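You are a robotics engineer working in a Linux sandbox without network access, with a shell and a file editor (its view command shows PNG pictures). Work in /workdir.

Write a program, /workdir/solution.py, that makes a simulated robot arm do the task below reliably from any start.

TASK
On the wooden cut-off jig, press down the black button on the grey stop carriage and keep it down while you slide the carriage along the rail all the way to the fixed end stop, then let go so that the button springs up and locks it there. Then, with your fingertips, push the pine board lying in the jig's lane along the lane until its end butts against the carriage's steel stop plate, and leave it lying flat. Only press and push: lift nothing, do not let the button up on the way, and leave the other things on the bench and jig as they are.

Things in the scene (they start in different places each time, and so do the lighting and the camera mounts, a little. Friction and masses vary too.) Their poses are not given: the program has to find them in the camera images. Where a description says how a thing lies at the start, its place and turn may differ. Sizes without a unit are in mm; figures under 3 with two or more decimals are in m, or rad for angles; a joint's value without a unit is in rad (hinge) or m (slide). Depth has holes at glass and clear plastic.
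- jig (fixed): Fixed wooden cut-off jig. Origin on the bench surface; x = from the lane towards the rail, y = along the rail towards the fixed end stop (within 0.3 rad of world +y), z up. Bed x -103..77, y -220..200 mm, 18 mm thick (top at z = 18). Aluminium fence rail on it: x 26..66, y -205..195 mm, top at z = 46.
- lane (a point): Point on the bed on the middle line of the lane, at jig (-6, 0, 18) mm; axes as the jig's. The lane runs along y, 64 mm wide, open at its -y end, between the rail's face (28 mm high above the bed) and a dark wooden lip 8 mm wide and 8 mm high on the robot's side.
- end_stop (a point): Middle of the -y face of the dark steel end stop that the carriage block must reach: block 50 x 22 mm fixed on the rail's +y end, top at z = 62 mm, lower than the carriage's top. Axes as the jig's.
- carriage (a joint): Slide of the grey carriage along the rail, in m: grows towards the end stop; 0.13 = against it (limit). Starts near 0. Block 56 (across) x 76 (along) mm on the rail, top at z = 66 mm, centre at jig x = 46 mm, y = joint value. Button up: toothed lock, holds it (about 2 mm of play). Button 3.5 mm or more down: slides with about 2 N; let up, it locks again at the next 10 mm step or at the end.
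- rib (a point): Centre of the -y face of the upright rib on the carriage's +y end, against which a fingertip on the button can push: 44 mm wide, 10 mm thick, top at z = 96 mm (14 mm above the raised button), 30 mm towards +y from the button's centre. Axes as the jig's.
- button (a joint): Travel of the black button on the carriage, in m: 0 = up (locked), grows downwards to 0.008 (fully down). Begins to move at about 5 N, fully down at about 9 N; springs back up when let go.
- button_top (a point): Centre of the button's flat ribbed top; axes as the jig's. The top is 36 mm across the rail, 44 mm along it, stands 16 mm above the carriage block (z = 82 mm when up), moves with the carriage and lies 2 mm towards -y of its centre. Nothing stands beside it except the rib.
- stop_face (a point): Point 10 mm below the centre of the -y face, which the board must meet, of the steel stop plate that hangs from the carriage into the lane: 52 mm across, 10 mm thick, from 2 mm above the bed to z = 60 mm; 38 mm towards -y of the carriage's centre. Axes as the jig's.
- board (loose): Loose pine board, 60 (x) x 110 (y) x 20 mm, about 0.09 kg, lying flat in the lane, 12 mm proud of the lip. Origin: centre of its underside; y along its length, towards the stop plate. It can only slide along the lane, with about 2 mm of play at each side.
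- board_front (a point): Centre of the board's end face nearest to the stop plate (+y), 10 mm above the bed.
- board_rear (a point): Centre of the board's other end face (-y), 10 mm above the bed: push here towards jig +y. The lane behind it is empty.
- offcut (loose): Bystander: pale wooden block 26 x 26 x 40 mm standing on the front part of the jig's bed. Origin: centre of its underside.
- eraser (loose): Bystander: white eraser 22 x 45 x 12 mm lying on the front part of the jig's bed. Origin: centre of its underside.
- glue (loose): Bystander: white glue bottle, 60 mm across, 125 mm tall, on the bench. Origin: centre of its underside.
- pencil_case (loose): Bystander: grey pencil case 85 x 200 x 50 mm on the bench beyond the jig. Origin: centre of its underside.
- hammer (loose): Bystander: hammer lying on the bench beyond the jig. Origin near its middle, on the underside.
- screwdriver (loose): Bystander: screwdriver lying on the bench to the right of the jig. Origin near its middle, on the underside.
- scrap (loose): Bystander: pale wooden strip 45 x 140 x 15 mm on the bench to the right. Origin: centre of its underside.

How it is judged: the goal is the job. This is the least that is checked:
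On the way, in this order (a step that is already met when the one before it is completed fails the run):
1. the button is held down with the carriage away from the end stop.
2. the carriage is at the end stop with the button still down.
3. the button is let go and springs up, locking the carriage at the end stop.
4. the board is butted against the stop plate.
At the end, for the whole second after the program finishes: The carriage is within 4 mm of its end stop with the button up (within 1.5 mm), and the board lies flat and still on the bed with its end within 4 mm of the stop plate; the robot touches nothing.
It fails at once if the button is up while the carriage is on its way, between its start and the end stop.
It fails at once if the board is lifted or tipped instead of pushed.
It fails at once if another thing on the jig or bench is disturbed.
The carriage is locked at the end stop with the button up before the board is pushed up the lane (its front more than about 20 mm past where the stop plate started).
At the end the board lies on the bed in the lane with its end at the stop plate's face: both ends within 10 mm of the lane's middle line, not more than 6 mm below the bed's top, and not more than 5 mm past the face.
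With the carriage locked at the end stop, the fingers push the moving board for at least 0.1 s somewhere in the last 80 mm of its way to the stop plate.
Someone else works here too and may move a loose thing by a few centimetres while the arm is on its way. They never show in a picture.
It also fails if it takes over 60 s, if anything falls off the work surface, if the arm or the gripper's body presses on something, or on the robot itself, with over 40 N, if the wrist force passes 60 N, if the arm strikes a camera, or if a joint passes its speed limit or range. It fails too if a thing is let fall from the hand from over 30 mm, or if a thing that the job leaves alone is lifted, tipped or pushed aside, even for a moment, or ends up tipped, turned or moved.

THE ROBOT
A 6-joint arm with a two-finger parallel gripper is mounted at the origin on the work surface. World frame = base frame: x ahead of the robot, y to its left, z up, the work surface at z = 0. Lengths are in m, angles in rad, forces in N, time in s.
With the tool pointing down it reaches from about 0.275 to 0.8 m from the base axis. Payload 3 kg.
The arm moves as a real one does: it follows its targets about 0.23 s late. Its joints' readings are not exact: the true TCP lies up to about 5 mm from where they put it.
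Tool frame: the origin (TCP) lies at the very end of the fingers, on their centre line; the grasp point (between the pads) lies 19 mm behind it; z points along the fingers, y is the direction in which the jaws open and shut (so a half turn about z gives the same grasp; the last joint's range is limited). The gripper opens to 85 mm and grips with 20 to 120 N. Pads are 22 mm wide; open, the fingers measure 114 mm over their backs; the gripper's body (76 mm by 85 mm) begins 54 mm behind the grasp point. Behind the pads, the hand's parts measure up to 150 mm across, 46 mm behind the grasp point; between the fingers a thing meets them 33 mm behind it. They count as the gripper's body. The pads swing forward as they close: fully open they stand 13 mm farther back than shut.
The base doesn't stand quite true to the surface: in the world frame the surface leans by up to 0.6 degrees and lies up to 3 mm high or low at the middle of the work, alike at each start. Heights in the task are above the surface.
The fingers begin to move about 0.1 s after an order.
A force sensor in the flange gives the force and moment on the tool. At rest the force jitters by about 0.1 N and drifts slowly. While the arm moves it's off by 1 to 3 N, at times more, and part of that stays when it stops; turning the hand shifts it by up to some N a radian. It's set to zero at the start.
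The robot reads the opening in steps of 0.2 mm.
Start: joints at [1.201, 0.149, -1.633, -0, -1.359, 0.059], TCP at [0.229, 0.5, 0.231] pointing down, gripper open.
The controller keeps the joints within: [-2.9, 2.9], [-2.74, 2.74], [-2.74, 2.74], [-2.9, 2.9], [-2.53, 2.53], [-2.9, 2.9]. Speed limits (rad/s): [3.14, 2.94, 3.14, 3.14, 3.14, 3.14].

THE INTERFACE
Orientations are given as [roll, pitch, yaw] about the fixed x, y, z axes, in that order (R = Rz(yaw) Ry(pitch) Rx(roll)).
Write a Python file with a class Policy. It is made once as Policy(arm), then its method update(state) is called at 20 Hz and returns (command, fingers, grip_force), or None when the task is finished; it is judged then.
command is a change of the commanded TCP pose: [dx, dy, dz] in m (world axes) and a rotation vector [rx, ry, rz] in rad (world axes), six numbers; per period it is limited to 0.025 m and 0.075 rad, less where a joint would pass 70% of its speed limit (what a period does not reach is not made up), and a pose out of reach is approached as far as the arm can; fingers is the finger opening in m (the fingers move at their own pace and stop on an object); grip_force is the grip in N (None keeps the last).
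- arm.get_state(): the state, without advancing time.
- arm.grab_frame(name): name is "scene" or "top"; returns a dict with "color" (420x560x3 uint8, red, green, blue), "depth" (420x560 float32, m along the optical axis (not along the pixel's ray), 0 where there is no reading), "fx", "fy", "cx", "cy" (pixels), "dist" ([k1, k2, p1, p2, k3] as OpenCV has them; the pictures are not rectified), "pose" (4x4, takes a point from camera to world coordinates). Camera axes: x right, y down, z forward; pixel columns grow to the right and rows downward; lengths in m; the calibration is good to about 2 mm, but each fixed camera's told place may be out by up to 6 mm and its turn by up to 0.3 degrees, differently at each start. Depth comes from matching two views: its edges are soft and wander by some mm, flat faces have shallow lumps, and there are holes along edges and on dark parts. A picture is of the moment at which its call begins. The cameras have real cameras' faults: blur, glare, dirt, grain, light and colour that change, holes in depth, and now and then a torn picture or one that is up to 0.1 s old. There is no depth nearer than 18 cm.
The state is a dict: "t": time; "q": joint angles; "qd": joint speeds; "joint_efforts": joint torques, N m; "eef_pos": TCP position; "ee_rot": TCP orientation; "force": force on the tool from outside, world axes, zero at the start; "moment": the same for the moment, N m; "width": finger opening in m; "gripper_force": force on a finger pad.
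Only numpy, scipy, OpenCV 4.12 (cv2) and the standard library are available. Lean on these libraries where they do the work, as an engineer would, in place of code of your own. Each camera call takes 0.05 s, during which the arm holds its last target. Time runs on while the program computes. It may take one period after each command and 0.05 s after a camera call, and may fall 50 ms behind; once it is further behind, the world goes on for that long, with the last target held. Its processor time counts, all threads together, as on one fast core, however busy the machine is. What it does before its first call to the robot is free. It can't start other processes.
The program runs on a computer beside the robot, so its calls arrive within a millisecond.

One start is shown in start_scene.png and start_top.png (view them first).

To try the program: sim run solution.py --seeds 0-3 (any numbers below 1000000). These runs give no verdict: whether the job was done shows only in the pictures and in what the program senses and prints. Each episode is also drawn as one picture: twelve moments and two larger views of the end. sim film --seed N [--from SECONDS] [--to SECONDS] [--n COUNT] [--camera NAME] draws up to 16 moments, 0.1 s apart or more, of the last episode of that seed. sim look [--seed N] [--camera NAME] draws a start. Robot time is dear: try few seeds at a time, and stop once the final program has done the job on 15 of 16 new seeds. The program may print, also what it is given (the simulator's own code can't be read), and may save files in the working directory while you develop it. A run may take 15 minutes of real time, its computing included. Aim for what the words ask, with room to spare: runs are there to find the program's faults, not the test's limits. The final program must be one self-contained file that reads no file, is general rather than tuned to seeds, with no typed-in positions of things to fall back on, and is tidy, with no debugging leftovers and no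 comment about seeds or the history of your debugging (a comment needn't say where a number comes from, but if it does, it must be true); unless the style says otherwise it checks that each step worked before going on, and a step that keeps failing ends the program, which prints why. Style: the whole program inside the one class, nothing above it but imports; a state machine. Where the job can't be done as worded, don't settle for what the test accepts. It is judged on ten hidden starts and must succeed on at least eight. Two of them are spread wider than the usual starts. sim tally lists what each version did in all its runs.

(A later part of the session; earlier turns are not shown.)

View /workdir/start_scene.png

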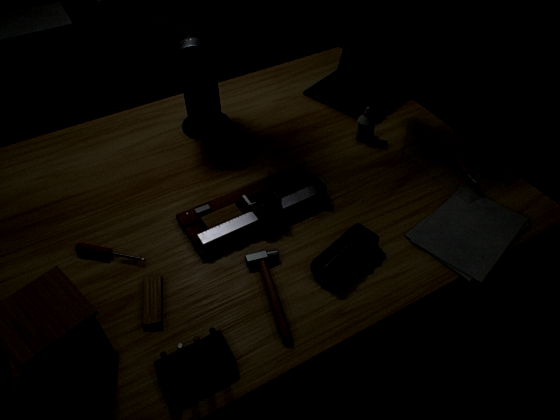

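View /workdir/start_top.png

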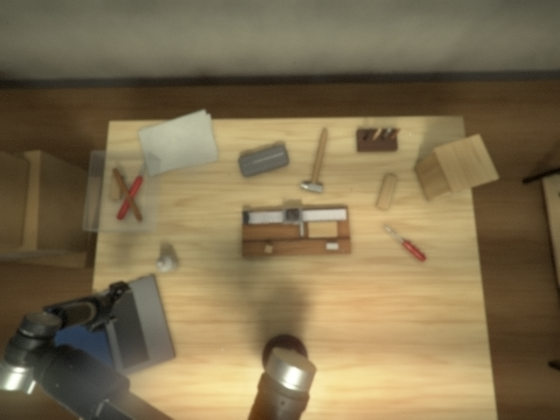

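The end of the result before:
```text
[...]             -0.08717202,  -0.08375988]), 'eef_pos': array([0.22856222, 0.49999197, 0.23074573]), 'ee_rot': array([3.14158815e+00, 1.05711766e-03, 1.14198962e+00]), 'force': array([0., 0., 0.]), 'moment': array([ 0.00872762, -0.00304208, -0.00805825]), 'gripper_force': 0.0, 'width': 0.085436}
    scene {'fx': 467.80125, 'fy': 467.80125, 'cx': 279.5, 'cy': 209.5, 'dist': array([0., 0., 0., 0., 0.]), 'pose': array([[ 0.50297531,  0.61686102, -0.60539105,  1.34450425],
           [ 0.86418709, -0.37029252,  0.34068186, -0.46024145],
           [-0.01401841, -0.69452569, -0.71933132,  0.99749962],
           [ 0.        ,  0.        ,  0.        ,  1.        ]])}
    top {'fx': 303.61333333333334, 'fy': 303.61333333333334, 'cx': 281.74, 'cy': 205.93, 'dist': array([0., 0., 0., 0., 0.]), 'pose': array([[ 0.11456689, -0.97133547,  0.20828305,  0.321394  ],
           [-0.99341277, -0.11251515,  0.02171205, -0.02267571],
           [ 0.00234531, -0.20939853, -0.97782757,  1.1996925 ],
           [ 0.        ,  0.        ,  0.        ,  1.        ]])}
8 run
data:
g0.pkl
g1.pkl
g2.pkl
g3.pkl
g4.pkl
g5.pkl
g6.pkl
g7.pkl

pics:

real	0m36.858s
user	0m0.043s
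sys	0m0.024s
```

```bash
cd /workdir; cat > viz.py <<'E'
import numpy as np, pickle, cv2, sys
def cloud(f,d):
    v,u=np.mgrid[:420,:560]
    P=np.stack([(u-f['cx'])/f['fx']*d,(v-f['cy'])/f['fy']*d,d],-1)
    return P@f['pose'][:3,:3].T+f['pose'][:3,3]
def cm(z,valid):
    im=cv2.applyColorMap(np.clip((z+0.01)/0.11*255,0,255).astype(np.uint8),cv2.COLORMAP_TURBO); im[~valid]=0; return im
if __name__=='__main__':
  for part in (0,1):
    rows=[]
    for k in range(4*part,4*part+4):
        st,fr=pickle.load(open(f'data/g{k}.pkl','rb'))
        row=[]
        for n in ('scene','top'):
            f=fr[n][0]
            D=np.array([g['depth'] for g in fr[n]]); D[D==0]=np.nan
            d=np.nan_to_num(np.nanmedian(D,0)); P=cloud(f,d)
            c=np.mean([g['color'] for g in fr[n]],0)
            sl=(slice(140,290),slice(150,360)) if n=='scene' else (slice(180,280),slice(225,365))
            c=c[sl]; c=(np.clip(c/np.percentile(c,99),0,1)**0.7*255).astype(np.uint8)[...,::-1]
            row+=[cv2.resize(c,(490,350),interpolation=cv2.INTER_CUBIC),cv2.resize(cm(P[...,2],d>0)[sl],(490,350),interpolation=cv2.INTER_NEAREST)]
        rows.append(np.hstack(row))
    cv2.imwrite(f'v{part}.png',np.vstack(rows))
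E
python3 viz.py 2>/dev/null
```

View /workdir/v0.png

View /workdir/v1.png

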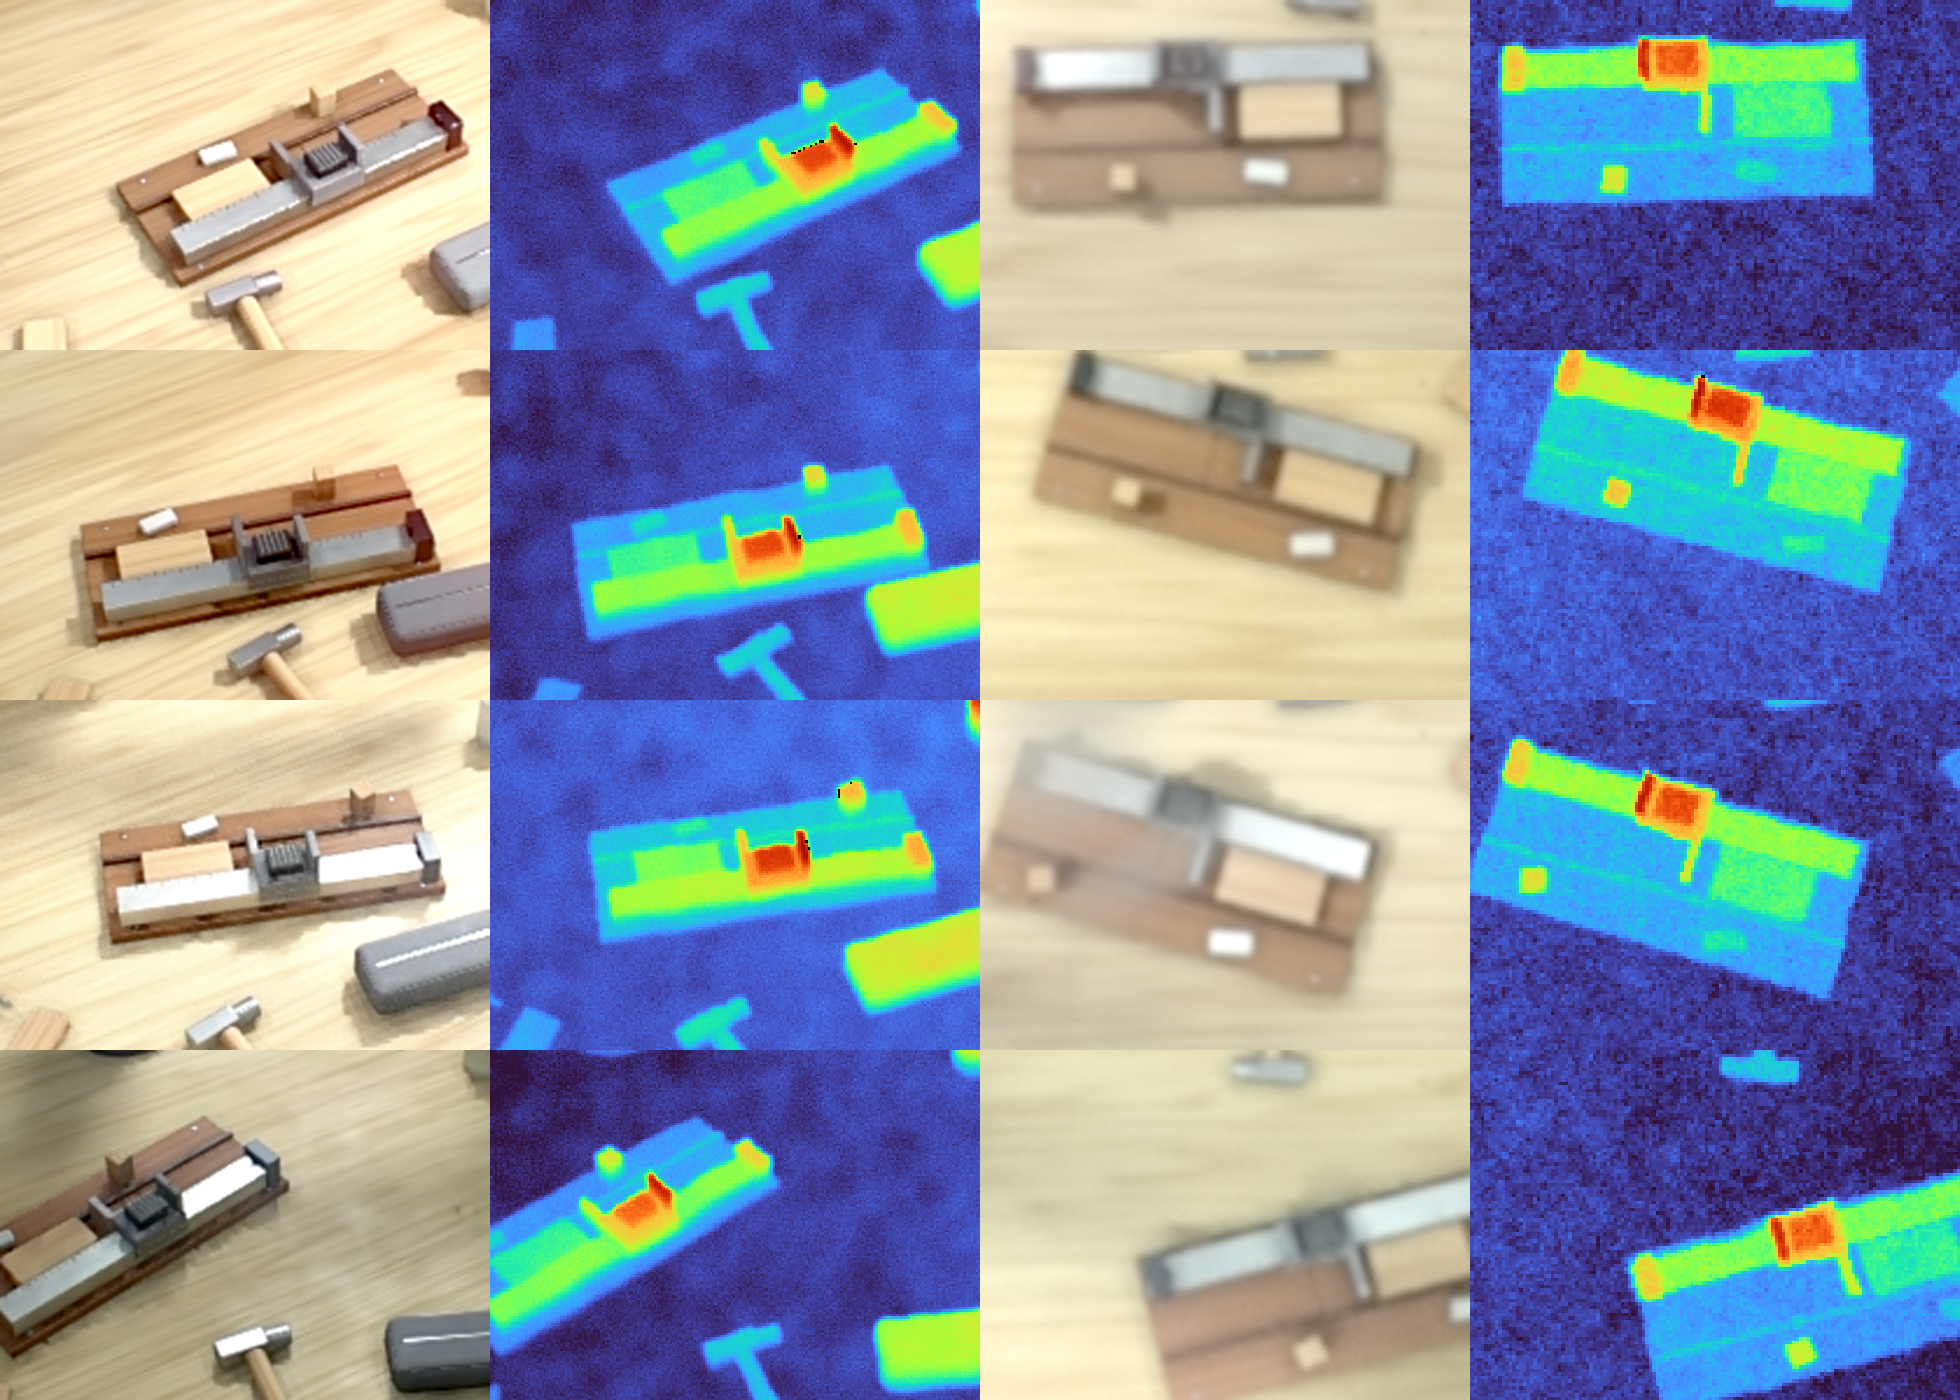

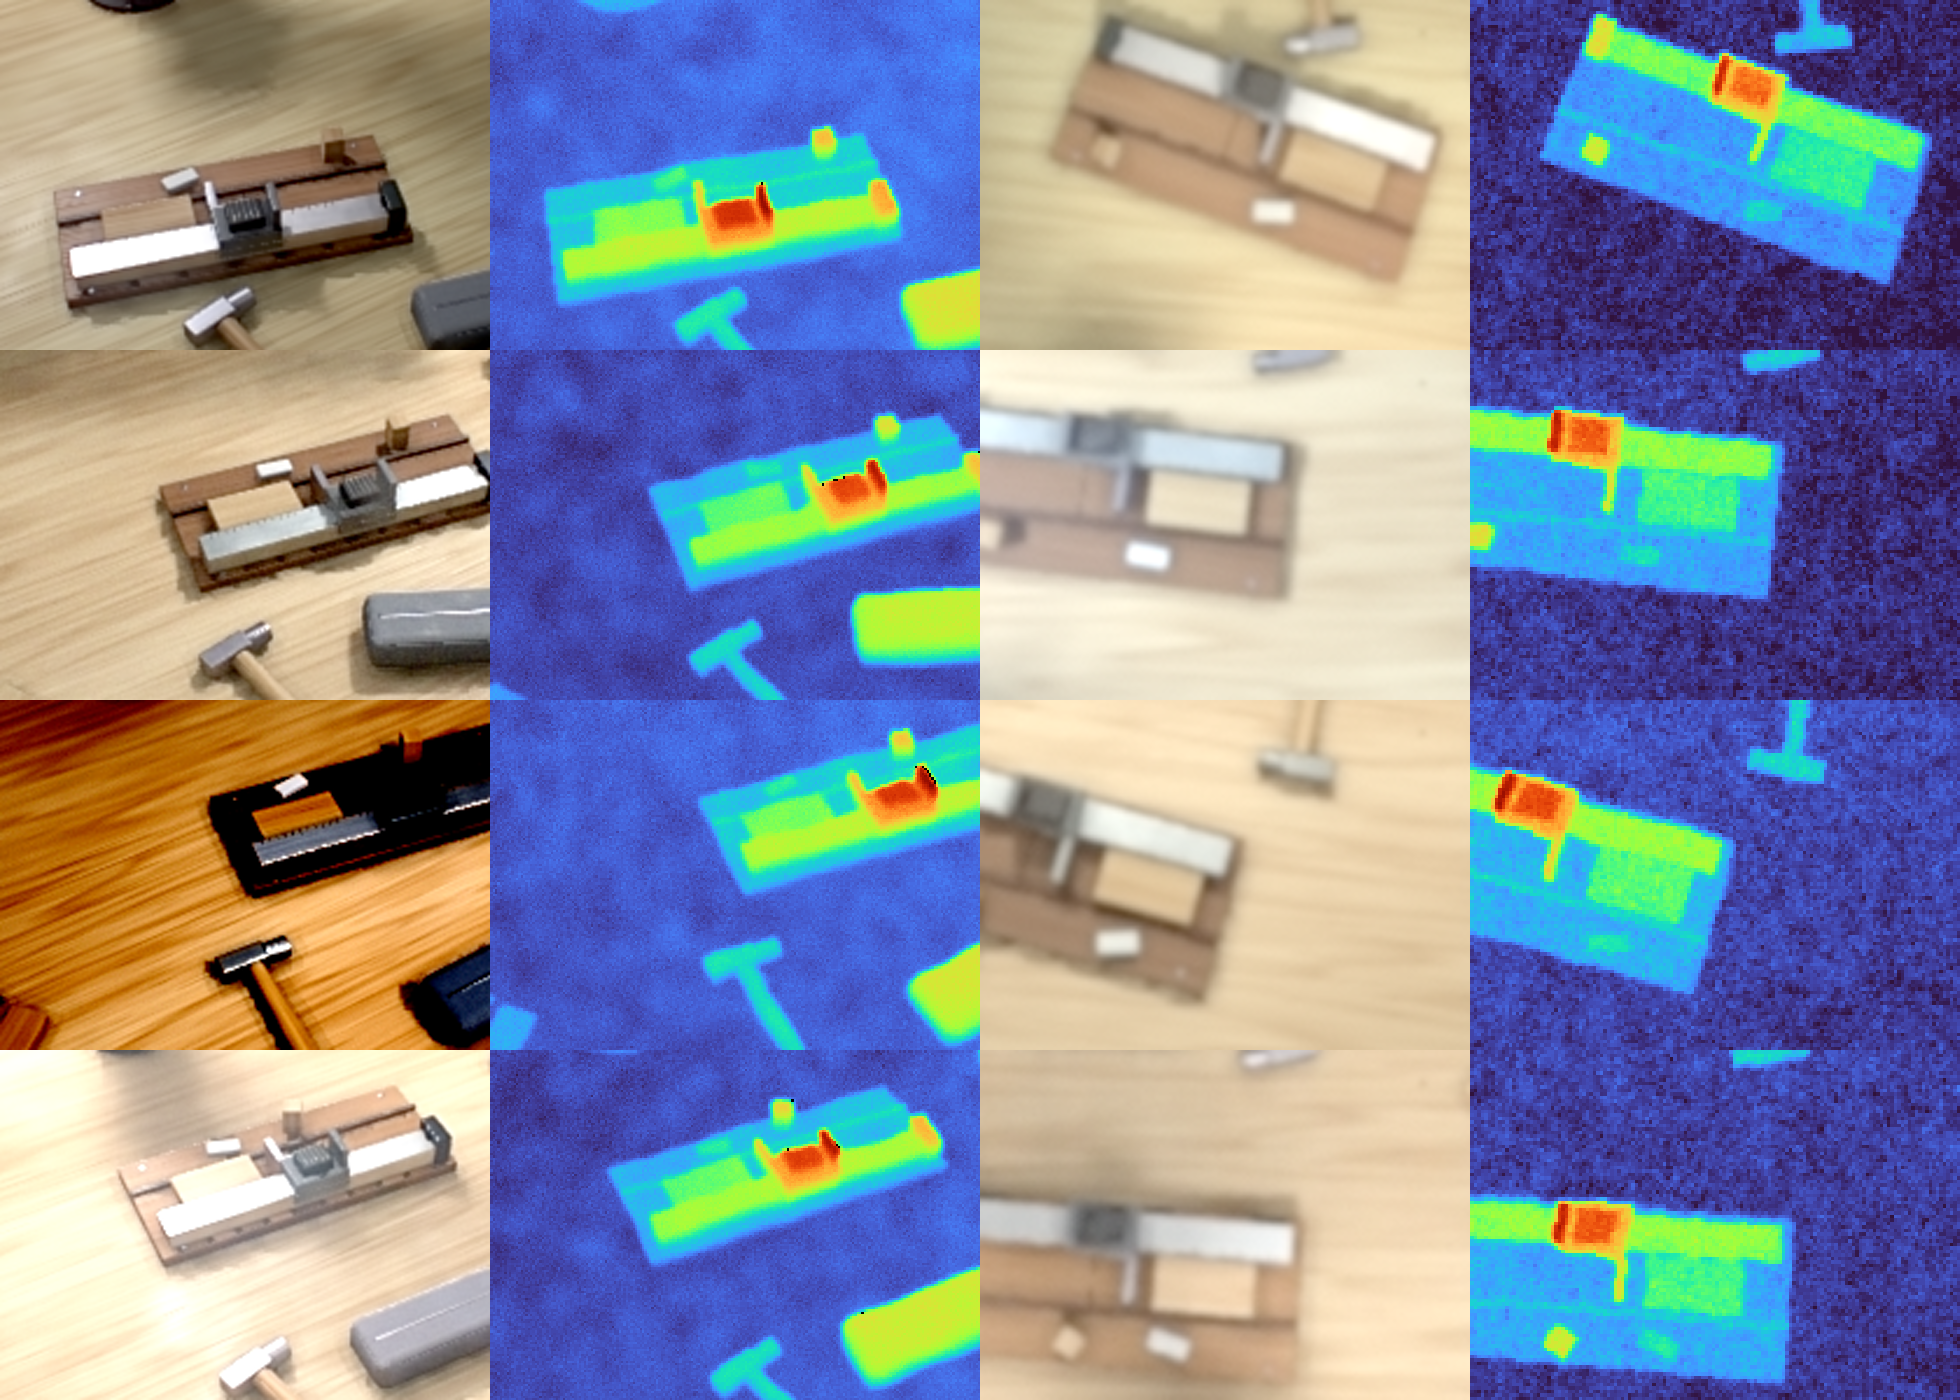

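```bash
cd /workdir; cat > per.py <<'E'
import cv2
import numpy as np
from scipy.optimize import least_squares
from scipy.spatial.transform import Rotation


class Policy:
    # Geometry in the jig's frame. A box is (x0, x1, y0, y1, z0, z1), in m.
    FIXED = 1e-3 * np.array([
        [-103, 77, -220, 200, 0, 18],    # bed
        [26, 66, -205, 195, 18, 46],     # rail
        [-46, -38, -220, 200, 18, 26],   # lip
        [21, 71, 168, 190, 18, 62]])     # end stop
    CARRIAGE = 1e-3 * np.array([
        [18, 74, -38, 38, 36, 66],       # block
        [28, 64, -24, 20, 66, 82],       # button
        [24, 68, 28, 38, 66, 96],        # rib
        [-32, 20, -38, -28, 20, 60]])    # stop plate
    BOARD = 1e-3 * np.array([[-36, 24, -55, 55, 18, 38]])
    ALONG = np.array([0, 0, 1, 1, 0, 0])
    CAMERAS = ("scene", "top")

    def __init__(self, arm):
        self.arm = arm

    def capture(self, name, count):
        frames = [self.arm.grab_frame(name) for _ in range(count)]
        stack = np.sort([f["depth"] for f in frames], axis=0)
        holes = (stack == 0).sum(axis=0)
        middle = np.minimum((count + holes) // 2, count - 1)
        depth = np.take_along_axis(stack, middle[None], axis=0)[0]
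        f = frames[0]
        if name not in self.rays:
            matrix = np.array([[f["fx"], 0, f["cx"]], [0, f["fy"], f["cy"]], [0, 0, 1]])
            pixels = np.indices(depth.shape, np.float32)[::-1].reshape(2, -1).T
            flat = cv2.undistortPoints(pixels[:, None].copy(), matrix, np.asarray(f["dist"], float))[:, 0]
            rays = np.column_stack([flat, np.ones(len(flat))]) @ f["pose"][:3, :3].T
            self.rays[name] = rays.reshape(*depth.shape, 3)
        return {"eye": f["pose"][:3, 3], "rays": self.rays[name], "depth": depth}

    @staticmethod
    def points(view):
        seen = view["depth"] > 0
        return view["eye"] + view["rays"][seen] * view["depth"][seen, None]

    @staticmethod
    def fit_bench(points):
        reach = np.hypot(points[:, 0], points[:, 1])
        near = points[(reach > 0.25) & (reach < 0.85) & (points[:, 0] > 0.2) & (np.abs(points[:, 2]) < 0.03)][::5]
        design = np.column_stack([near[:, :2], np.ones(len(near))])
        plane = np.array([0, 0, np.median(near[:, 2])])
        for band in (0.012, 0.008, 0.005, 0.004):
            on = np.abs(design @ plane - near[:, 2]) < band
            plane = np.linalg.lstsq(design[on], near[on, 2], rcond=None)[0]
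        return plane

    @staticmethod
    def jig_frame(plane, x, y, yaw):
        lean = Rotation.from_rotvec([plane[1], -plane[0], 0])
        return (lean * Rotation.from_euler("z", yaw)).as_matrix(), np.array([x, y, plane @ (x, y, 1)])

    def boxes(self, carriage, board):
        return np.vstack([self.FIXED, self.CARRIAGE + carriage * self.ALONG, self.BOARD + board * self.ALONG])

    def search_jig(self, points, plane):
        cell, corner, size, half = 0.005, np.array([0.0, -0.8]), (210, 320), 52
        height = points[:, 2] - points[:, :2] @ plane[:2] - plane[2]
        index = ((points[:, :2] - corner) / cell).round().astype(int)
        keep = (index >= 0).all(axis=1) & (index < size).all(axis=1) & (height < 0.11)
        chart = np.zeros(size, np.float32)
        np.maximum.at(chart, tuple(index[keep].T), height[keep])
        chart = cv2.morphologyEx(chart, cv2.MORPH_CLOSE, np.ones((2, 2)))
        gx, gy = np.mgrid[-half:half + 1, -half:half + 1] * cell
        best = (-1.0,)
        for yaw in np.arange(-0.48, 0.49, 0.04):
            x, y = np.cos(yaw) * gx + np.sin(yaw) * gy, np.cos(yaw) * gy - np.sin(yaw) * gx
            pattern = np.zeros(x.shape, np.float32)
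            for x0, x1, y0, y1, _, top in np.vstack([self.FIXED, self.CARRIAGE]):
                pattern = np.maximum(pattern, np.float32(top) * ((x > x0) & (x < x1) & (y > y0) & (y < y1)))
            pattern = pattern[half - 36:half + 37]
            _, score, _, (col, row) = cv2.minMaxLoc(cv2.matchTemplate(chart, pattern, cv2.TM_CCORR) - 0.5 * float((pattern**2).sum()) if False else cv2.matchTemplate(chart, pattern, cv2.TM_CCOEFF_NORMED))
            best = max(best, (score, *(corner + cell * np.array([row + 36, col + half])), yaw))
        return best

    @staticmethod
    def crop(view, frame):
        """The part of a view that shows the jig and a strip of bench around it."""
        rot, origin = frame
        eye, rays = (view["eye"] - origin) @ rot, view["rays"] @ rot
        inside = np.zeros(view["depth"].shape, bool)
        for z in (0.0, 0.06):
            hit = eye + rays * ((z - eye[2]) / rays[..., 2:])
            inside |= (hit[..., 0] > -0.12) & (hit[..., 0] < 0.095) & (hit[..., 1] > -0.27) & (hit[..., 1] < 0.22)
        col, row, width, height = cv2.boundingRect(inside.astype(np.uint8))
        window = np.s_[row:row + height, col:col + width]
        return {"eye": view["eye"], "rays": view["rays"][window], "depth": view["depth"][window],
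                "use": inside[window] & (view["depth"][window] > 0)}

    @staticmethod
    def render(view, frame, boxes):
        rot, origin = frame
        eye = ((view["eye"] - origin) @ rot).astype(np.float32)
        inverse = (1 / np.moveaxis(view["rays"] @ rot, -1, 0)).astype(np.float32, order="C")
        depth = -eye[2] * inverse[2]
        for box in boxes.astype(np.float32):
            a, b = (box[0::2] - eye)[:, None, None] * inverse, (box[1::2] - eye)[:, None, None] * inverse
            enter, leave = np.minimum(a, b).max(axis=0), np.maximum(a, b).min(axis=0)
            depth = np.where(enter < leave, np.minimum(depth, enter), depth)
        return depth

    def misfit(self, view, frame, boxes):
        model = cv2.GaussianBlur(self.render(view, frame, boxes), (0, 0), 1.0)
        return (model - view["depth"])[view["use"]].astype(float)

    def fit_jig(self, view):
        points = self.points(view)
        plane = self.fit_bench(points)
        score, x, y, yaw = self.search_jig(points, plane)
        frame = self.jig_frame(plane, x, y, yaw)
        view = self.crop(view, frame)
        cand = np.arange(-0.2, -0.08, 0.01)
        board = min(cand, key=lambda b: np.minimum(np.abs(self.misfit(view, frame, self.boxes(0, b))), 0.015).sum())

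        def residual(p):
            return self.misfit(view, self.jig_frame(plane + [0, 0, p[3]], *p[:3]), self.boxes(*p[4:]))
        steps = np.diag([0.002, 0.002, 0.01, 0.001, 0.002, 0.002])

        def jacobian(p):
            return np.column_stack([(residual(p + s) - residual(p - s)) / (2 * s.sum()) for s in steps])
        fit = least_squares(residual, [x, y, yaw, 0, 0, board], jacobian, loss="soft_l1", f_scale=0.003, x_scale=np.diag(steps), max_nfev=10, ftol=1e-3)
        return score, (x,y,yaw), plane, fit, view
E
cat > t1.py <<'E'
import pickle,sys,time,glob,numpy as np,cv2
from per import Policy
np.set_printoptions(precision=1,suppress=True,linewidth=200)
class Arm:
    def __init__(s,fr): s.fr=fr; s.i=0
    def grab_frame(s,n): s.i+=1; return s.fr[n][s.i%6]
rows=[]
for k in range(8):
    st,fr=pickle.load(open(f'data/g{k}.pkl','rb'))
    p=Policy(Arm(fr)); p.rays={}; row=[]
    for n in p.CAMERAS:
        t=time.process_time()
        sc,c,pl,fit,v=p.fit_jig(p.capture(n,5))
        print(k,n[:3],'%.2f'%sc,np.array(c)*1e3,pl*1e3,fit.x*1e3,fit.nfev,'%.2f'%(np.median(abs(fit.fun))*1e3),'%.3f'%np.mean(abs(fit.fun)>.01),'t %.2f'%(time.process_time()-t))
        im=np.zeros(v['use'].shape); im[v['use']]=fit.fun
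        row.append(cv2.resize(cv2.applyColorMap(np.clip(128+im/0.015*128,0,255).astype(np.uint8),cv2.COLORMAP_JET),(450,300),interpolation=cv2.INTER_NEAREST))
    rows.append(np.hstack(row))
cv2.imwrite('r.png',np.hstack([np.vstack(rows[:4]),np.vstack(rows[4:])]))
E
OMP_NUM_THREADS=1 python3 t1.py
```

View /workdir/r.png

```text
0 sce 0.88 [545.   5.  40.] [ 5.8  2.6 -5.4] [ 537.8    0.    51.1    0.1    1.1 -119.7] 6 1.76 0.034 t 0.59
0 top 0.93 [540.   5.  40.] [ 3.6  1.4 -5.8] [ 537.1   -1.    48.2    0.3   -0.4 -118.7] 10 2.00 0.028 t 0.35
1 sce 0.81 [ 565.  -60. -240.] [ 4.4 10.1 -3.4] [ 560.4  -65.7 -249.1   -0.2    1.  -125.4] 10 1.74 0.055 t 0.47
1 top 0.83 [ 570.  -65. -240.] [ 6.9  5.3 -1.7] [ 566.1  -68.9 -242.1   -0.1    0.2 -127. ] 10 2.05 0.032 t 0.27
2 sce 0.88 [ 505.   -5. -280.] [-0.1  8.3  2.4] [ 497.7  -10.1 -294.1    0.2    0.6 -115.2] 10 1.70 0.032 t 0.39
2 top 0.93 [ 515.  -10. -280.] [ 3.7  6.3 -4.7] [ 509.3  -12.8 -291.    -0.1    0.7 -116.4] 10 1.90 0.025 t 0.29
3 sce 0.89 [ 425. -165.  200.] [ 4.7  7.8 -6.2] [ 419.3 -170.1  212.8   -0.1    1.5 -107.6] 10 1.77 0.038 t 0.41
3 top 0.94 [ 415. -155.  200.] [ 2.1 10.1 -5.5] [ 412.1 -160.8  213.1    0.    -0.2 -110.1] 9 1.93 0.026 t 0.33
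4 sce 0.89 [ 545.  -70. -240.] [0.5 6.2 3.6] [ 538.1  -77.  -249.7   -0.1   -0.4 -110.7] 10 1.69 0.033 t 0.40
4 top 0.92 [ 545.  -70. -240.] [ 1.6  4.7 -6.9] [ 537.3  -78.2 -255.6   -0.1    2.  -108.9] 10 1.94 0.025 t 0.36
5 sce 0.88 [ 525.   80. -120.] [ 1.2  2.7 -1.5] [ 518.3   75.7 -127.    -0.2    0.1 -118.6] 10 1.74 0.040 t 0.39
5 top 0.92 [ 525.   85. -120.] [ 3.9  5.2 -6.1] [ 519.8   79.5 -132.7   -0.     0.6 -118.5] 9 1.89 0.024 t 0.29
6 sce 0.88 [ 495.  160. -160.] [0.7 6.7 1.7] [ 489.3  156.5 -168.2   -0.5    1.9 -128.8] 10 1.95 0.049 t 0.39
6 top 0.93 [ 495.  160. -160.] [ 7.4  4.2 -5.3] [ 488.7  152.5 -162.9   -0.1    1.8 -129.9] 8 1.87 0.027 t 0.35
7 sce 0.89 [445.  65. -80.] [ 5.9  4.8 -2.5] [ 437.4   59.8  -68.3   -0.4    1.6 -110.4] 10 1.81 0.040 t 0.51
7 top 0.94 [435.  65. -80.] [ 4.8  0.5 -5.6] [ 432.1   61.   -70.8    0.1    0.8 -113.5] 6 1.85 0.023 t 0.37
```

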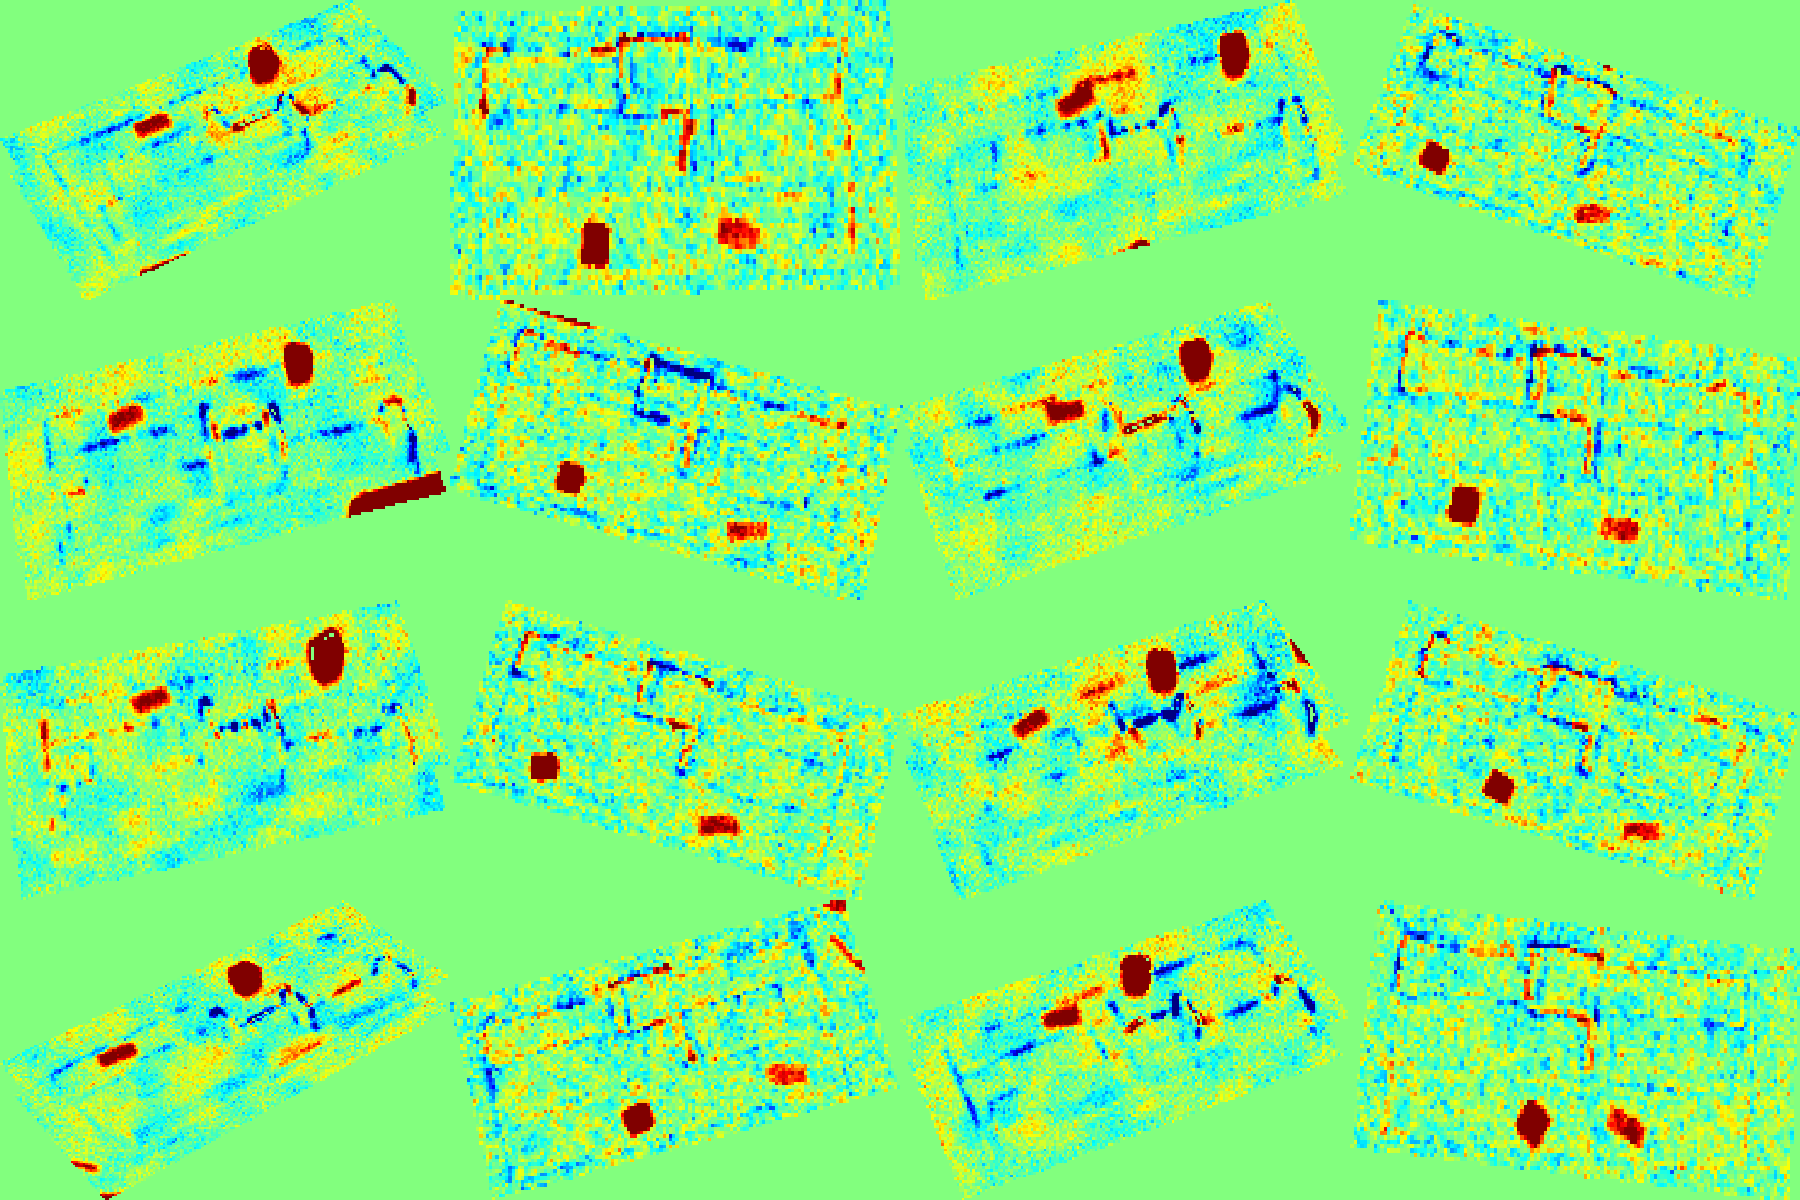

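```bash
cd /workdir; cat > solution.py <<'E'
import cv2
import numpy as np
from scipy.optimize import least_squares
from scipy.spatial.transform import Rotation


class Policy:
    """Sets the jig's stop carriage at the end stop, then pushes the board up to its plate.

    A box model of the jig is fitted to the depth of both cameras, and every contact is
    made by feel with the shut fingertips. Each state of the machine is a generator that
    yields one command per period and returns the next state, or None to end the program.
    Positions are in the jig's frame unless named otherwise.
    """

    # Boxes (x0, x1, y0, y1, z0, z1); the carriage and the board are centred on y = 0.
    FIXED = 1e-3 * np.array([
        [-103, 77, -220, 200, 0, 18],    # bed
        [26, 66, -205, 195, 18, 46],     # rail
        [-46, -38, -220, 200, 18, 26],   # lip
        [21, 71, 168, 190, 18, 62]])     # end stop
    CARRIAGE = 1e-3 * np.array([
        [18, 74, -38, 38, 36, 66],       # block
        [28, 64, -24, 20, 66, 82],       # button
        [24, 68, 28, 38, 66, 96],        # rib
        [-32, 20, -38, -28, 20, 60]])    # stop plate
    BOARD = 1e-3 * np.array([[-36, 24, -55, 55, 18, 38]])
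    SHIFT = np.array([0, 0, 1, 1, 0, 0])
    RAIL_X, LANE_X = 0.046, -0.006
    BUTTON_Y, BUTTON_Z, BUTTON_STROKE = -0.002, 0.082, 0.008
    CARRIAGE_END, BOARD_HALF = 0.13, 0.055
    BOARD_END = CARRIAGE_END - 0.038 - BOARD_HALF

    ALONG, UP = np.array([0.0, 1.0, 0.0]), np.array([0.0, 0.0, 1.0])
    CLEAR_Z = 0.125        # fingertips above everything on the jig
    LANE_HOVER_Z = 0.07
    PUSH_Z = 0.027
    RUN_UP = 0.035         # from the fingers' centre line to the board's rear on the way down
    FINGER_HALF = 0.008

    TOUCH_FORCE = 3.5
    HOLD_FORCE = 13.0      # more than the button's spring can bear
    STOP_FORCE = 7.0
    MAX_FORCE = 30.0

    CAMERAS = ("scene", "top")
    PERIOD = 0.05
    ATTEMPTS = 3
    TIME_LIMIT = 58.0

    def __init__(self, arm):
        self.arm = arm
        self.sensed = arm.get_state()
        self.target = np.array(self.sensed["eef_pos"])      # commanded TCP, world frame
        self.attitude = Rotation.from_euler("xyz", self.sensed["ee_rot"])
        self.force_zero = np.zeros(3)
        self.rays = {}
        self.seen_frames = {}                               # the jig's frame as each camera has it
        self.rot = self.origin = None
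        self.carriage = self.board = None
        self.aim_y = self.BUTTON_Y
        self.failures = {}
        self.state = self.locate()

    def update(self, state):
        self.sensed = state
        if state["t"] > self.TIME_LIMIT:
            print("Stopped: out of time.")
            return None
        while True:
            try:
                return next(self.state), 0.0, 60.0
            except StopIteration as end:
                if end.value is None:
                    return None
                self.state = end.value()

    def retry(self, state, why):
        """The state to try again from, or None once that has been tried too often."""
        self.failures[state] = self.failures.get(state, 0) + 1
        if self.failures[state] >= self.ATTEMPTS:
            print(f"Stopped: {why}.")
            return None
        print(f"Trying again: {why}.")
        return state

    # ------------------------------------------------------------------ states

    def locate(self):
        yield from self.wait(0.1)
        fits = {name: self.fit_jig(self.capture(name, 5)) for name in self.CAMERAS}
        fits = {name: fit for name, fit in fits.items() if fit is not None}
        if not fits:
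            return self.retry(self.locate, "neither camera finds the jig")
        values = np.array(list(fits.values()))
        if np.ptp(values[:, :2], axis=0).max() > 0.03 or np.ptp(values[:, 2]) > 0.05:
            return self.retry(self.locate, "the cameras disagree about the jig")
        self.seen_frames = {name: self.jig_frame(*fit[:6]) for name, fit in fits.items()}
        mean = values.mean(axis=0)
        self.rot, self.origin = self.jig_frame(*mean[:6])
        self.carriage, self.board = mean[6:]
        return self.cross_bench

    def cross_bench(self):
        """Travel at the starting height and turn the hand so that the jaws lie along the rail."""
        down = Rotation.from_matrix(self.rot) * Rotation.from_euler("x", np.pi)
        yield from self.move([self.RAIL_X, self.carriage, self.tip()[2]], 0.3, down)
        return self.press_button

    def press_button(self):
        above = [self.RAIL_X, self.carriage + self.aim_y, self.CLEAR_Z]
        yield from self.move(above, 0.15)
        yield from self.move([*above[:2], self.BUTTON_Z + 0.025], 0.1)
        yield from self.settle()
        lowest = self.BUTTON_Z - self.BUTTON_STROKE - 0.012
        pressed = yield from self.feel(-self.UP, 0.012, self.tip()[2] - lowest, self.TOUCH_FORCE)
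        touch_z = self.tip()[2]
        if pressed:
            pressed = yield from self.feel(-self.UP, 0.005, self.BUTTON_STROKE + 0.006, self.HOLD_FORCE)
        if pressed and touch_z - self.tip()[2] > self.BUTTON_STROKE / 2:
            # The bottom of the stroke is a better height reference than the cameras give.
            self.origin = self.origin + self.rot @ self.UP * (self.tip()[2] - self.BUTTON_Z + self.BUTTON_STROKE)
            return self.slide_carriage
        self.aim_y += -0.008 if touch_z > self.BUTTON_Z + 0.006 else 0.008
        yield from self.rise()
        return self.retry(self.press_button, "the button did not give under the fingers")

    def slide_carriage(self):
        """Drag the carriage until it meets the end stop, keeping the button on its bottom."""
        end = self.tip()[1] + self.CARRIAGE_END - self.carriage
        speed = 0.0
        while self.tip()[1] < end + 0.04:
            force, left = self.force(), end - self.tip()[1]
            if np.linalg.norm(force) > self.MAX_FORCE or (left < 0.006 and -force[1] > self.STOP_FORCE):
                break
            speed = min(speed + 0.003, np.clip(1.2 * (left - 0.004), 0.005, 0.04))
            lift = np.clip(0.0002 * (force[2] - self.HOLD_FORCE), -0.003, 0.003)
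            if self.tip()[2] > self.BUTTON_Z - self.BUTTON_STROKE + 0.002:
                lift = min(lift, 0.0)
            yield self.nudge(self.PERIOD * (speed * self.ALONG + lift * self.UP))
        yield from self.wait(0.4)
        return self.release_button

    def release_button(self):
        yield from self.move(self.commanded() + 0.014 * self.UP, 0.025)
        yield from self.move(self.commanded() + [0, -0.004, 0.006], 0.05)
        yield from self.rise()
        yield from self.move([self.LANE_X, self.behind_board(), self.CLEAR_Z], 0.25)
        return self.check_carriage

    def check_carriage(self):
        yield from self.wait(0.3)
        if not self.observe():
            return self.retry(self.check_carriage, "the carriage and the board cannot be seen")
        if abs(self.carriage - self.CARRIAGE_END) > 0.006:
            return self.retry(self.press_button, "the carriage is not at the end stop")
        return self.enter_lane

    def enter_lane(self):
        """Come down behind the board, with a last look in case it has been moved."""
        yield from self.move([self.LANE_X, self.behind_board(), self.commanded()[2]], 0.15)
        yield from self.move([*self.commanded()[:2], self.LANE_HOVER_Z], 0.12)
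        yield from self.settle()
        if not self.observe():
            return self.retry(self.enter_lane, "the board cannot be seen")
        if self.tip()[1] > self.behind_board() + 0.008:
            return self.retry(self.enter_lane, "the board has moved")
        if (yield from self.feel(-self.UP, 0.025, self.commanded()[2] - self.PUSH_Z, self.TOUCH_FORCE + 1)):
            yield from self.rise()
            return self.retry(self.enter_lane, "something is in the way behind the board")
        return self.push_board

    def push_board(self):
        end = self.BOARD_END - self.BOARD_HALF - self.FINGER_HALF
        yield from self.settle()
        stopped = yield from self.feel(self.ALONG, 0.04, end - 0.025 - self.commanded()[1], self.STOP_FORCE + 3)
        if not stopped:
            yield from self.feel(self.ALONG, 0.008, 0.05, self.STOP_FORCE)
        yield from self.move(self.commanded() - 0.015 * self.ALONG, 0.05)
        yield from self.rise()
        return self.check_board

    def check_board(self):
        yield from self.wait(0.4)
        if not self.observe():
            return self.retry(self.check_board, "the board cannot be seen")
        if abs(self.board - self.BOARD_END) > 0.006:
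            return self.retry(self.enter_lane, "the board is not at the stop plate")
        print("Done: the carriage is at the end stop and the board is against its plate.")
        return None

    # ------------------------------------------------------------------ motion

    def tip(self):
        return (self.sensed["eef_pos"] - self.origin) @ self.rot

    def commanded(self):
        return (self.target - self.origin) @ self.rot

    def force(self):
        return (self.sensed["force"] - self.force_zero) @ self.rot

    def behind_board(self):
        return self.board - self.BOARD_HALF - self.RUN_UP

    def nudge(self, step, turn=(0.0, 0.0, 0.0)):
        """The command for a step in the jig's frame and a turn in the world's."""
        step = self.rot @ step
        self.target = self.target + step
        self.attitude = Rotation.from_rotvec(turn) * self.attitude
        return np.concatenate([step, turn])

    def wait(self, seconds):
        for _ in range(round(seconds / self.PERIOD)):
            yield np.zeros(6)

    def settle(self):
        """Come to rest in free air and zero the force there."""
        yield from self.wait(0.45)
        readings = []
        for command in self.wait(0.2):
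            yield command
            readings.append(self.sensed["force"])
        self.force_zero = np.mean(readings, axis=0)

    def move(self, goal, speed, attitude=None):
        """Go along a straight line, easing in and out."""
        way = np.asarray(goal) - self.commanded()
        turn = np.zeros(3) if attitude is None else (attitude * self.attitude.inv()).as_rotvec()
        seconds = max(np.linalg.norm(way) / speed, np.linalg.norm(turn) / 0.6, 0.2)
        share = (1 - np.cos(np.linspace(0, np.pi, int(seconds / self.PERIOD) + 2))) / 2
        for part in np.diff(share):
            yield self.nudge(part * way, part * turn)

    def rise(self):
        yield from self.move([*self.commanded()[:2], self.CLEAR_Z], 0.1)

    def feel(self, direction, speed, distance, limit):
        """Advance until the force against the motion passes the limit; tell whether it did."""
        while distance > 0:
            if -self.force() @ direction > limit or np.linalg.norm(self.force()) > self.MAX_FORCE:
                return True
            step = min(speed * self.PERIOD, distance)
            distance -= step
            yield self.nudge(step * direction)
        return False

    # ------------------------------------------------------------------ vision

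    def capture(self, name, count):
        """A view: the camera's place, its pixels' rays and the median of several depth pictures."""
        frames = [self.arm.grab_frame(name) for _ in range(count)]
        stack = np.sort([frame["depth"] for frame in frames], axis=0)
        middle = np.minimum((count + (stack == 0).sum(axis=0)) // 2, count - 1)
        depth = np.take_along_axis(stack, middle[None], axis=0)[0]
        lens = frames[0]
        if name not in self.rays:
            matrix = np.array([[lens["fx"], 0, lens["cx"]], [0, lens["fy"], lens["cy"]], [0, 0, 1]])
            pixels = np.indices(depth.shape, np.float32)[::-1].reshape(2, -1).T[:, None].copy()
            flat = cv2.undistortPoints(pixels, matrix, np.asarray(lens["dist"], float))[:, 0]
            rays = np.column_stack([flat, np.ones(len(flat))]) @ lens["pose"][:3, :3].T
            self.rays[name] = rays.reshape(*depth.shape, 3)
        return {"eye": lens["pose"][:3, 3], "rays": self.rays[name], "depth": depth}

    @staticmethod
    def jig_frame(x, y, yaw, z, slope_x, slope_y):
        lean = Rotation.from_rotvec([slope_y, -slope_x, 0])
        return (lean * Rotation.from_euler("z", yaw)).as_matrix(), np.array([x, y, z])

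    def boxes(self, carriage, board):
        return np.vstack([self.FIXED, self.CARRIAGE + carriage * self.SHIFT, self.BOARD + board * self.SHIFT])

    @staticmethod
    def fit_bench(points):
        """(a, b, c) of the plane z = a x + b y + c through the bench within the arm's reach."""
        reach = np.hypot(points[:, 0], points[:, 1])
        near = points[(reach < 0.85) & (points[:, 0] > 0.2) & (np.abs(points[:, 2]) < 0.03)][::5]
        if len(near) < 500:
            return None
        design = np.column_stack([near[:, :2], np.ones(len(near))])
        plane = np.array([0, 0, np.median(near[:, 2])])
        for band in (0.012, 0.008, 0.005, 0.004):
            on = np.abs(design @ plane - near[:, 2]) < band
            plane = np.linalg.lstsq(design[on], near[on, 2], rcond=None)[0]
        return plane

    def search_jig(self, points, plane):
        """Rough world (x, y, yaw) of the jig, by matching its outline in a map of heights."""
        cell, corner, size, half = 0.005, np.array([0.0, -0.8]), (210, 320), np.array([36, 52])
        height = points[:, 2] - points[:, :2] @ plane[:2] - plane[2]
        index = ((points[:, :2] - corner) / cell).round().astype(int)
        keep = (index >= 0).all(axis=1) & (index < size).all(axis=1) & (height < 0.11)
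        chart = np.zeros(size, np.float32)
        np.maximum.at(chart, tuple(index[keep].T), height[keep].astype(np.float32))
        chart = cv2.morphologyEx(chart, cv2.MORPH_CLOSE, np.ones((3, 3)))
        gx, gy = cell * np.mgrid[-half[0]:half[0] + 1, -half[1]:half[1] + 1]
        matches = []
        for yaw in np.arange(-0.48, 0.49, 0.04):
            x, y = np.cos(yaw) * gx + np.sin(yaw) * gy, np.cos(yaw) * gy - np.sin(yaw) * gx
            pattern = np.max([top * ((x > x0) & (x < x1) & (y > y0) & (y < y1))
                              for x0, x1, y0, y1, _, top in np.vstack([self.FIXED, self.CARRIAGE])], axis=0)
            scores = cv2.matchTemplate(chart, pattern.astype(np.float32), cv2.TM_CCOEFF_NORMED)
            _, score, _, (col, row) = cv2.minMaxLoc(scores)
            matches.append((score, *(corner + cell * (half + (row, col))), yaw))
        return max(matches)[1:]

    @staticmethod
    def crop(view, frame):
        """The part of a view that shows the jig and a strip of bench around it."""
        rot, origin = frame
        eye, rays = (view["eye"] - origin) @ rot, view["rays"] @ rot
        inside = np.zeros(view["depth"].shape, bool)
        for z in (0.0, 0.06):
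            hit = eye + rays * ((z - eye[2]) / rays[..., 2:])
            inside |= (hit[..., 0] > -0.12) & (hit[..., 0] < 0.095) & (hit[..., 1] > -0.27) & (hit[..., 1] < 0.22)
        col, row, width, height = cv2.boundingRect(inside.astype(np.uint8))
        window = np.s_[row:row + height, col:col + width]
        return {"eye": view["eye"], "rays": view["rays"][window], "depth": view["depth"][window],
                "use": inside[window] & (view["depth"][window] > 0)}

    @staticmethod
    def misfit(view, frame, boxes):
        """Depth of the boxes on the bench, softened as the camera does, less the measured depth."""
        rot, origin = frame
        eye = ((view["eye"] - origin) @ rot).astype(np.float32)
        inverse = (1 / np.moveaxis(view["rays"] @ rot, -1, 0)).astype(np.float32, order="C")
        depth = -eye[2] * inverse[2]
        for box in boxes.astype(np.float32):
            low, high = ((corner - eye)[:, None, None] * inverse for corner in (box[0::2], box[1::2]))
            enter, leave = np.minimum(low, high).max(axis=0), np.maximum(low, high).min(axis=0)
            depth = np.where(enter < leave, np.minimum(depth, enter), depth)
        return (cv2.GaussianBlur(depth, (0, 0), 1.0) - view["depth"])[view["use"]].astype(float)

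    def scan(self, views, boxes_at, low, high):
        """The place along the rail at which a sliding thing fits the (view, frame) pairs best.

        Misfits are capped, so whatever the arm hides counts alike for every place.
        Returns None if no place is clearly better than the rest.
        """
        def cost(place):
            return sum(np.minimum(np.abs(self.misfit(view, frame, boxes_at(place))), 0.02).sum()
                       for view, frame in views)

        places = np.arange(low, high, 0.01)
        costs = [cost(place) for place in places]
        if max(costs) - min(costs) < 2.0:
            return None
        return min(places[np.argmin(costs)] + np.linspace(-0.007, 0.007, 15), key=cost)

    def fit_jig(self, view):
        """The arguments of jig_frame, then the carriage's and the board's places; None if not found."""
        seen = view["depth"] > 0
        points = view["eye"] + view["rays"][seen] * view["depth"][seen, None]
        plane = self.fit_bench(points)
        if plane is None:
            return None
        x, y, yaw = self.search_jig(points, plane)
        rough = [x, y, yaw, plane @ (x, y, 1)]
        frame = self.jig_frame(*rough, *plane[:2])
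        view = self.crop(view, frame)
        board = self.scan([(view, frame)], lambda place: self.boxes(0.0, place), -0.22, -0.07)
        if board is None:
            return None

        def residual(p):
            return self.misfit(view, self.jig_frame(*p[:4], *plane[:2]), self.boxes(*p[4:]))

        def jacobian(p):
            return np.column_stack([(residual(p + s) - residual(p - s)) / (2 * s.sum()) for s in np.diag(steps)])

        steps = np.array([0.002, 0.002, 0.01, 0.001, 0.002, 0.002])
        fit = least_squares(residual, [*rough, 0.0, board], jacobian, loss="soft_l1", f_scale=0.003,
                            x_scale=steps, max_nfev=12)
        if np.mean(np.abs(fit.fun) > 0.01) > 0.2:
            return None
        return np.concatenate([fit.x[:4], plane[:2], fit.x[4:]])

    def observe(self):
        """Measure the carriage's and the board's places afresh; tell whether both were seen."""
        views = [(self.crop(self.capture(name, 3), frame), frame) for name, frame in self.seen_frames.items()]
        carriage = self.scan(views, lambda place: self.boxes(place, self.board), -0.02, 0.15)
        if carriage is None:
            return False
        board = self.scan(views, lambda place: self.boxes(carriage, place), -0.22, 0.06)
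        if board is None:
            return False
        self.carriage, self.board = carriage, board
        return True
E
cat > mkdbg.sh <<'E'
sed 's/^class Policy:/class Base:/' solution.py > dbg.py
cat >> dbg.py <<'F'

import pickle
class Policy(Base):
    def __init__(s,arm):
        super().__init__(arm); s.log=[]; s.last=None; s.pics=[]
    def capture(s,n,c):
        v=super().capture(n,c); s.pics.append((n,v['depth'])); return v
    def observe(s):
        r=super().observe(); print('  obs',r,'%.1f %.1f'%(s.carriage*1e3,s.board*1e3)); return r
    def update(s,st):
        r=super().update(st)
        n=s.state.__name__
        if s.rot is not None:
            s.log.append((st['t'],n,s.tip(),s.commanded(),s.force(),st['width']))
            if n!=s.last: print('%.2f'%st['t'],n,(s.tip()*1e3).round(1),s.force().round(1))
        s.last=n
        if r is None:
            tag='%d_%d'%(s.origin[0]*1e3,s.origin[1]*1e3); print('log',tag,'yaw %.2f'%np.arctan2(s.rot[1,0],s.rot[0,0]))
            pickle.dump((s.log,s.pics,s.seen_frames,s.rays,s.arm.grab_frame('scene'),s.arm.grab_frame('top')),open(f'data/l{tag}.pkl','wb'))
        return r
F
E
sh mkdbg.sh; time sim run dbg.py --seeds 0; ls pics
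```

```text
seed 0: ran (32.8 s, 0.35 s of it while the program computed)
  peaks (forces smoothed over 0.04 s; joint_speed as a share of its limit): {'wrist_N': 38.9, 'joint_speed': 0.28}
  printed:
    0.10 cross_bench [-411.   412.   227.7] [ 0.  -0.2  0.1]
    3.18 press_button [ 31.8  11.6 230. ] [ 6.8 -5.3 -0.4]
    8.48 slide_carriage [46.2 -0.8 74. ] [-3.8  0.7 15.2]
    9.33 release_button [46.1  0.7 73.7] [-3.4 -1.8 38.1]
    11.43 check_carriage [   4.7 -166.7  128.2] [ 0.4 -0.2 -1.4]
      obs True 3.0 -116.0
    Trying again: the carriage is not at the end stop.
    11.73 press_button [  -4.5 -200.8  126.8] [ 1.1  0.  -0.4]
    17.93 slide_carriage [46.2  1.1 74. ] [-4.  -0.2 15.4]
    18.78 release_button [46.   7.2 73.8] [-0.1 -1.5 34.4]
    20.88 check_carriage [   4.6 -169.3  128.1] [-0.1 -0.6 -0.3]
      obs True 9.0 -116.0
    Trying again: the carriage is not at the end stop.
    21.18 press_button [  -4.7 -202.9  126.8] [-0.4  0.6  0.4]
    27.73 slide_carriage [46.3  7.3 74. ] [-3.3 -1.3 15.8]
    28.58 release_button [46.1 13.6 73.8] [ 1.4 -1.5 33.6]
    30.68 check_carriage [   4.7 -168.3  128.3] [-0.7 -0.5  0.4]
      obs True 15.0 -116.0
    Stopped: the carriage is not at the end stop.
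    log 503_-11 yaw -0.29
seed 0 drawn, picture: /workdir/pics/film_9_0.png
1 run
film_9_0.png

real	1m28.120s
user	0m0.085s
sys	0m0.034s
```

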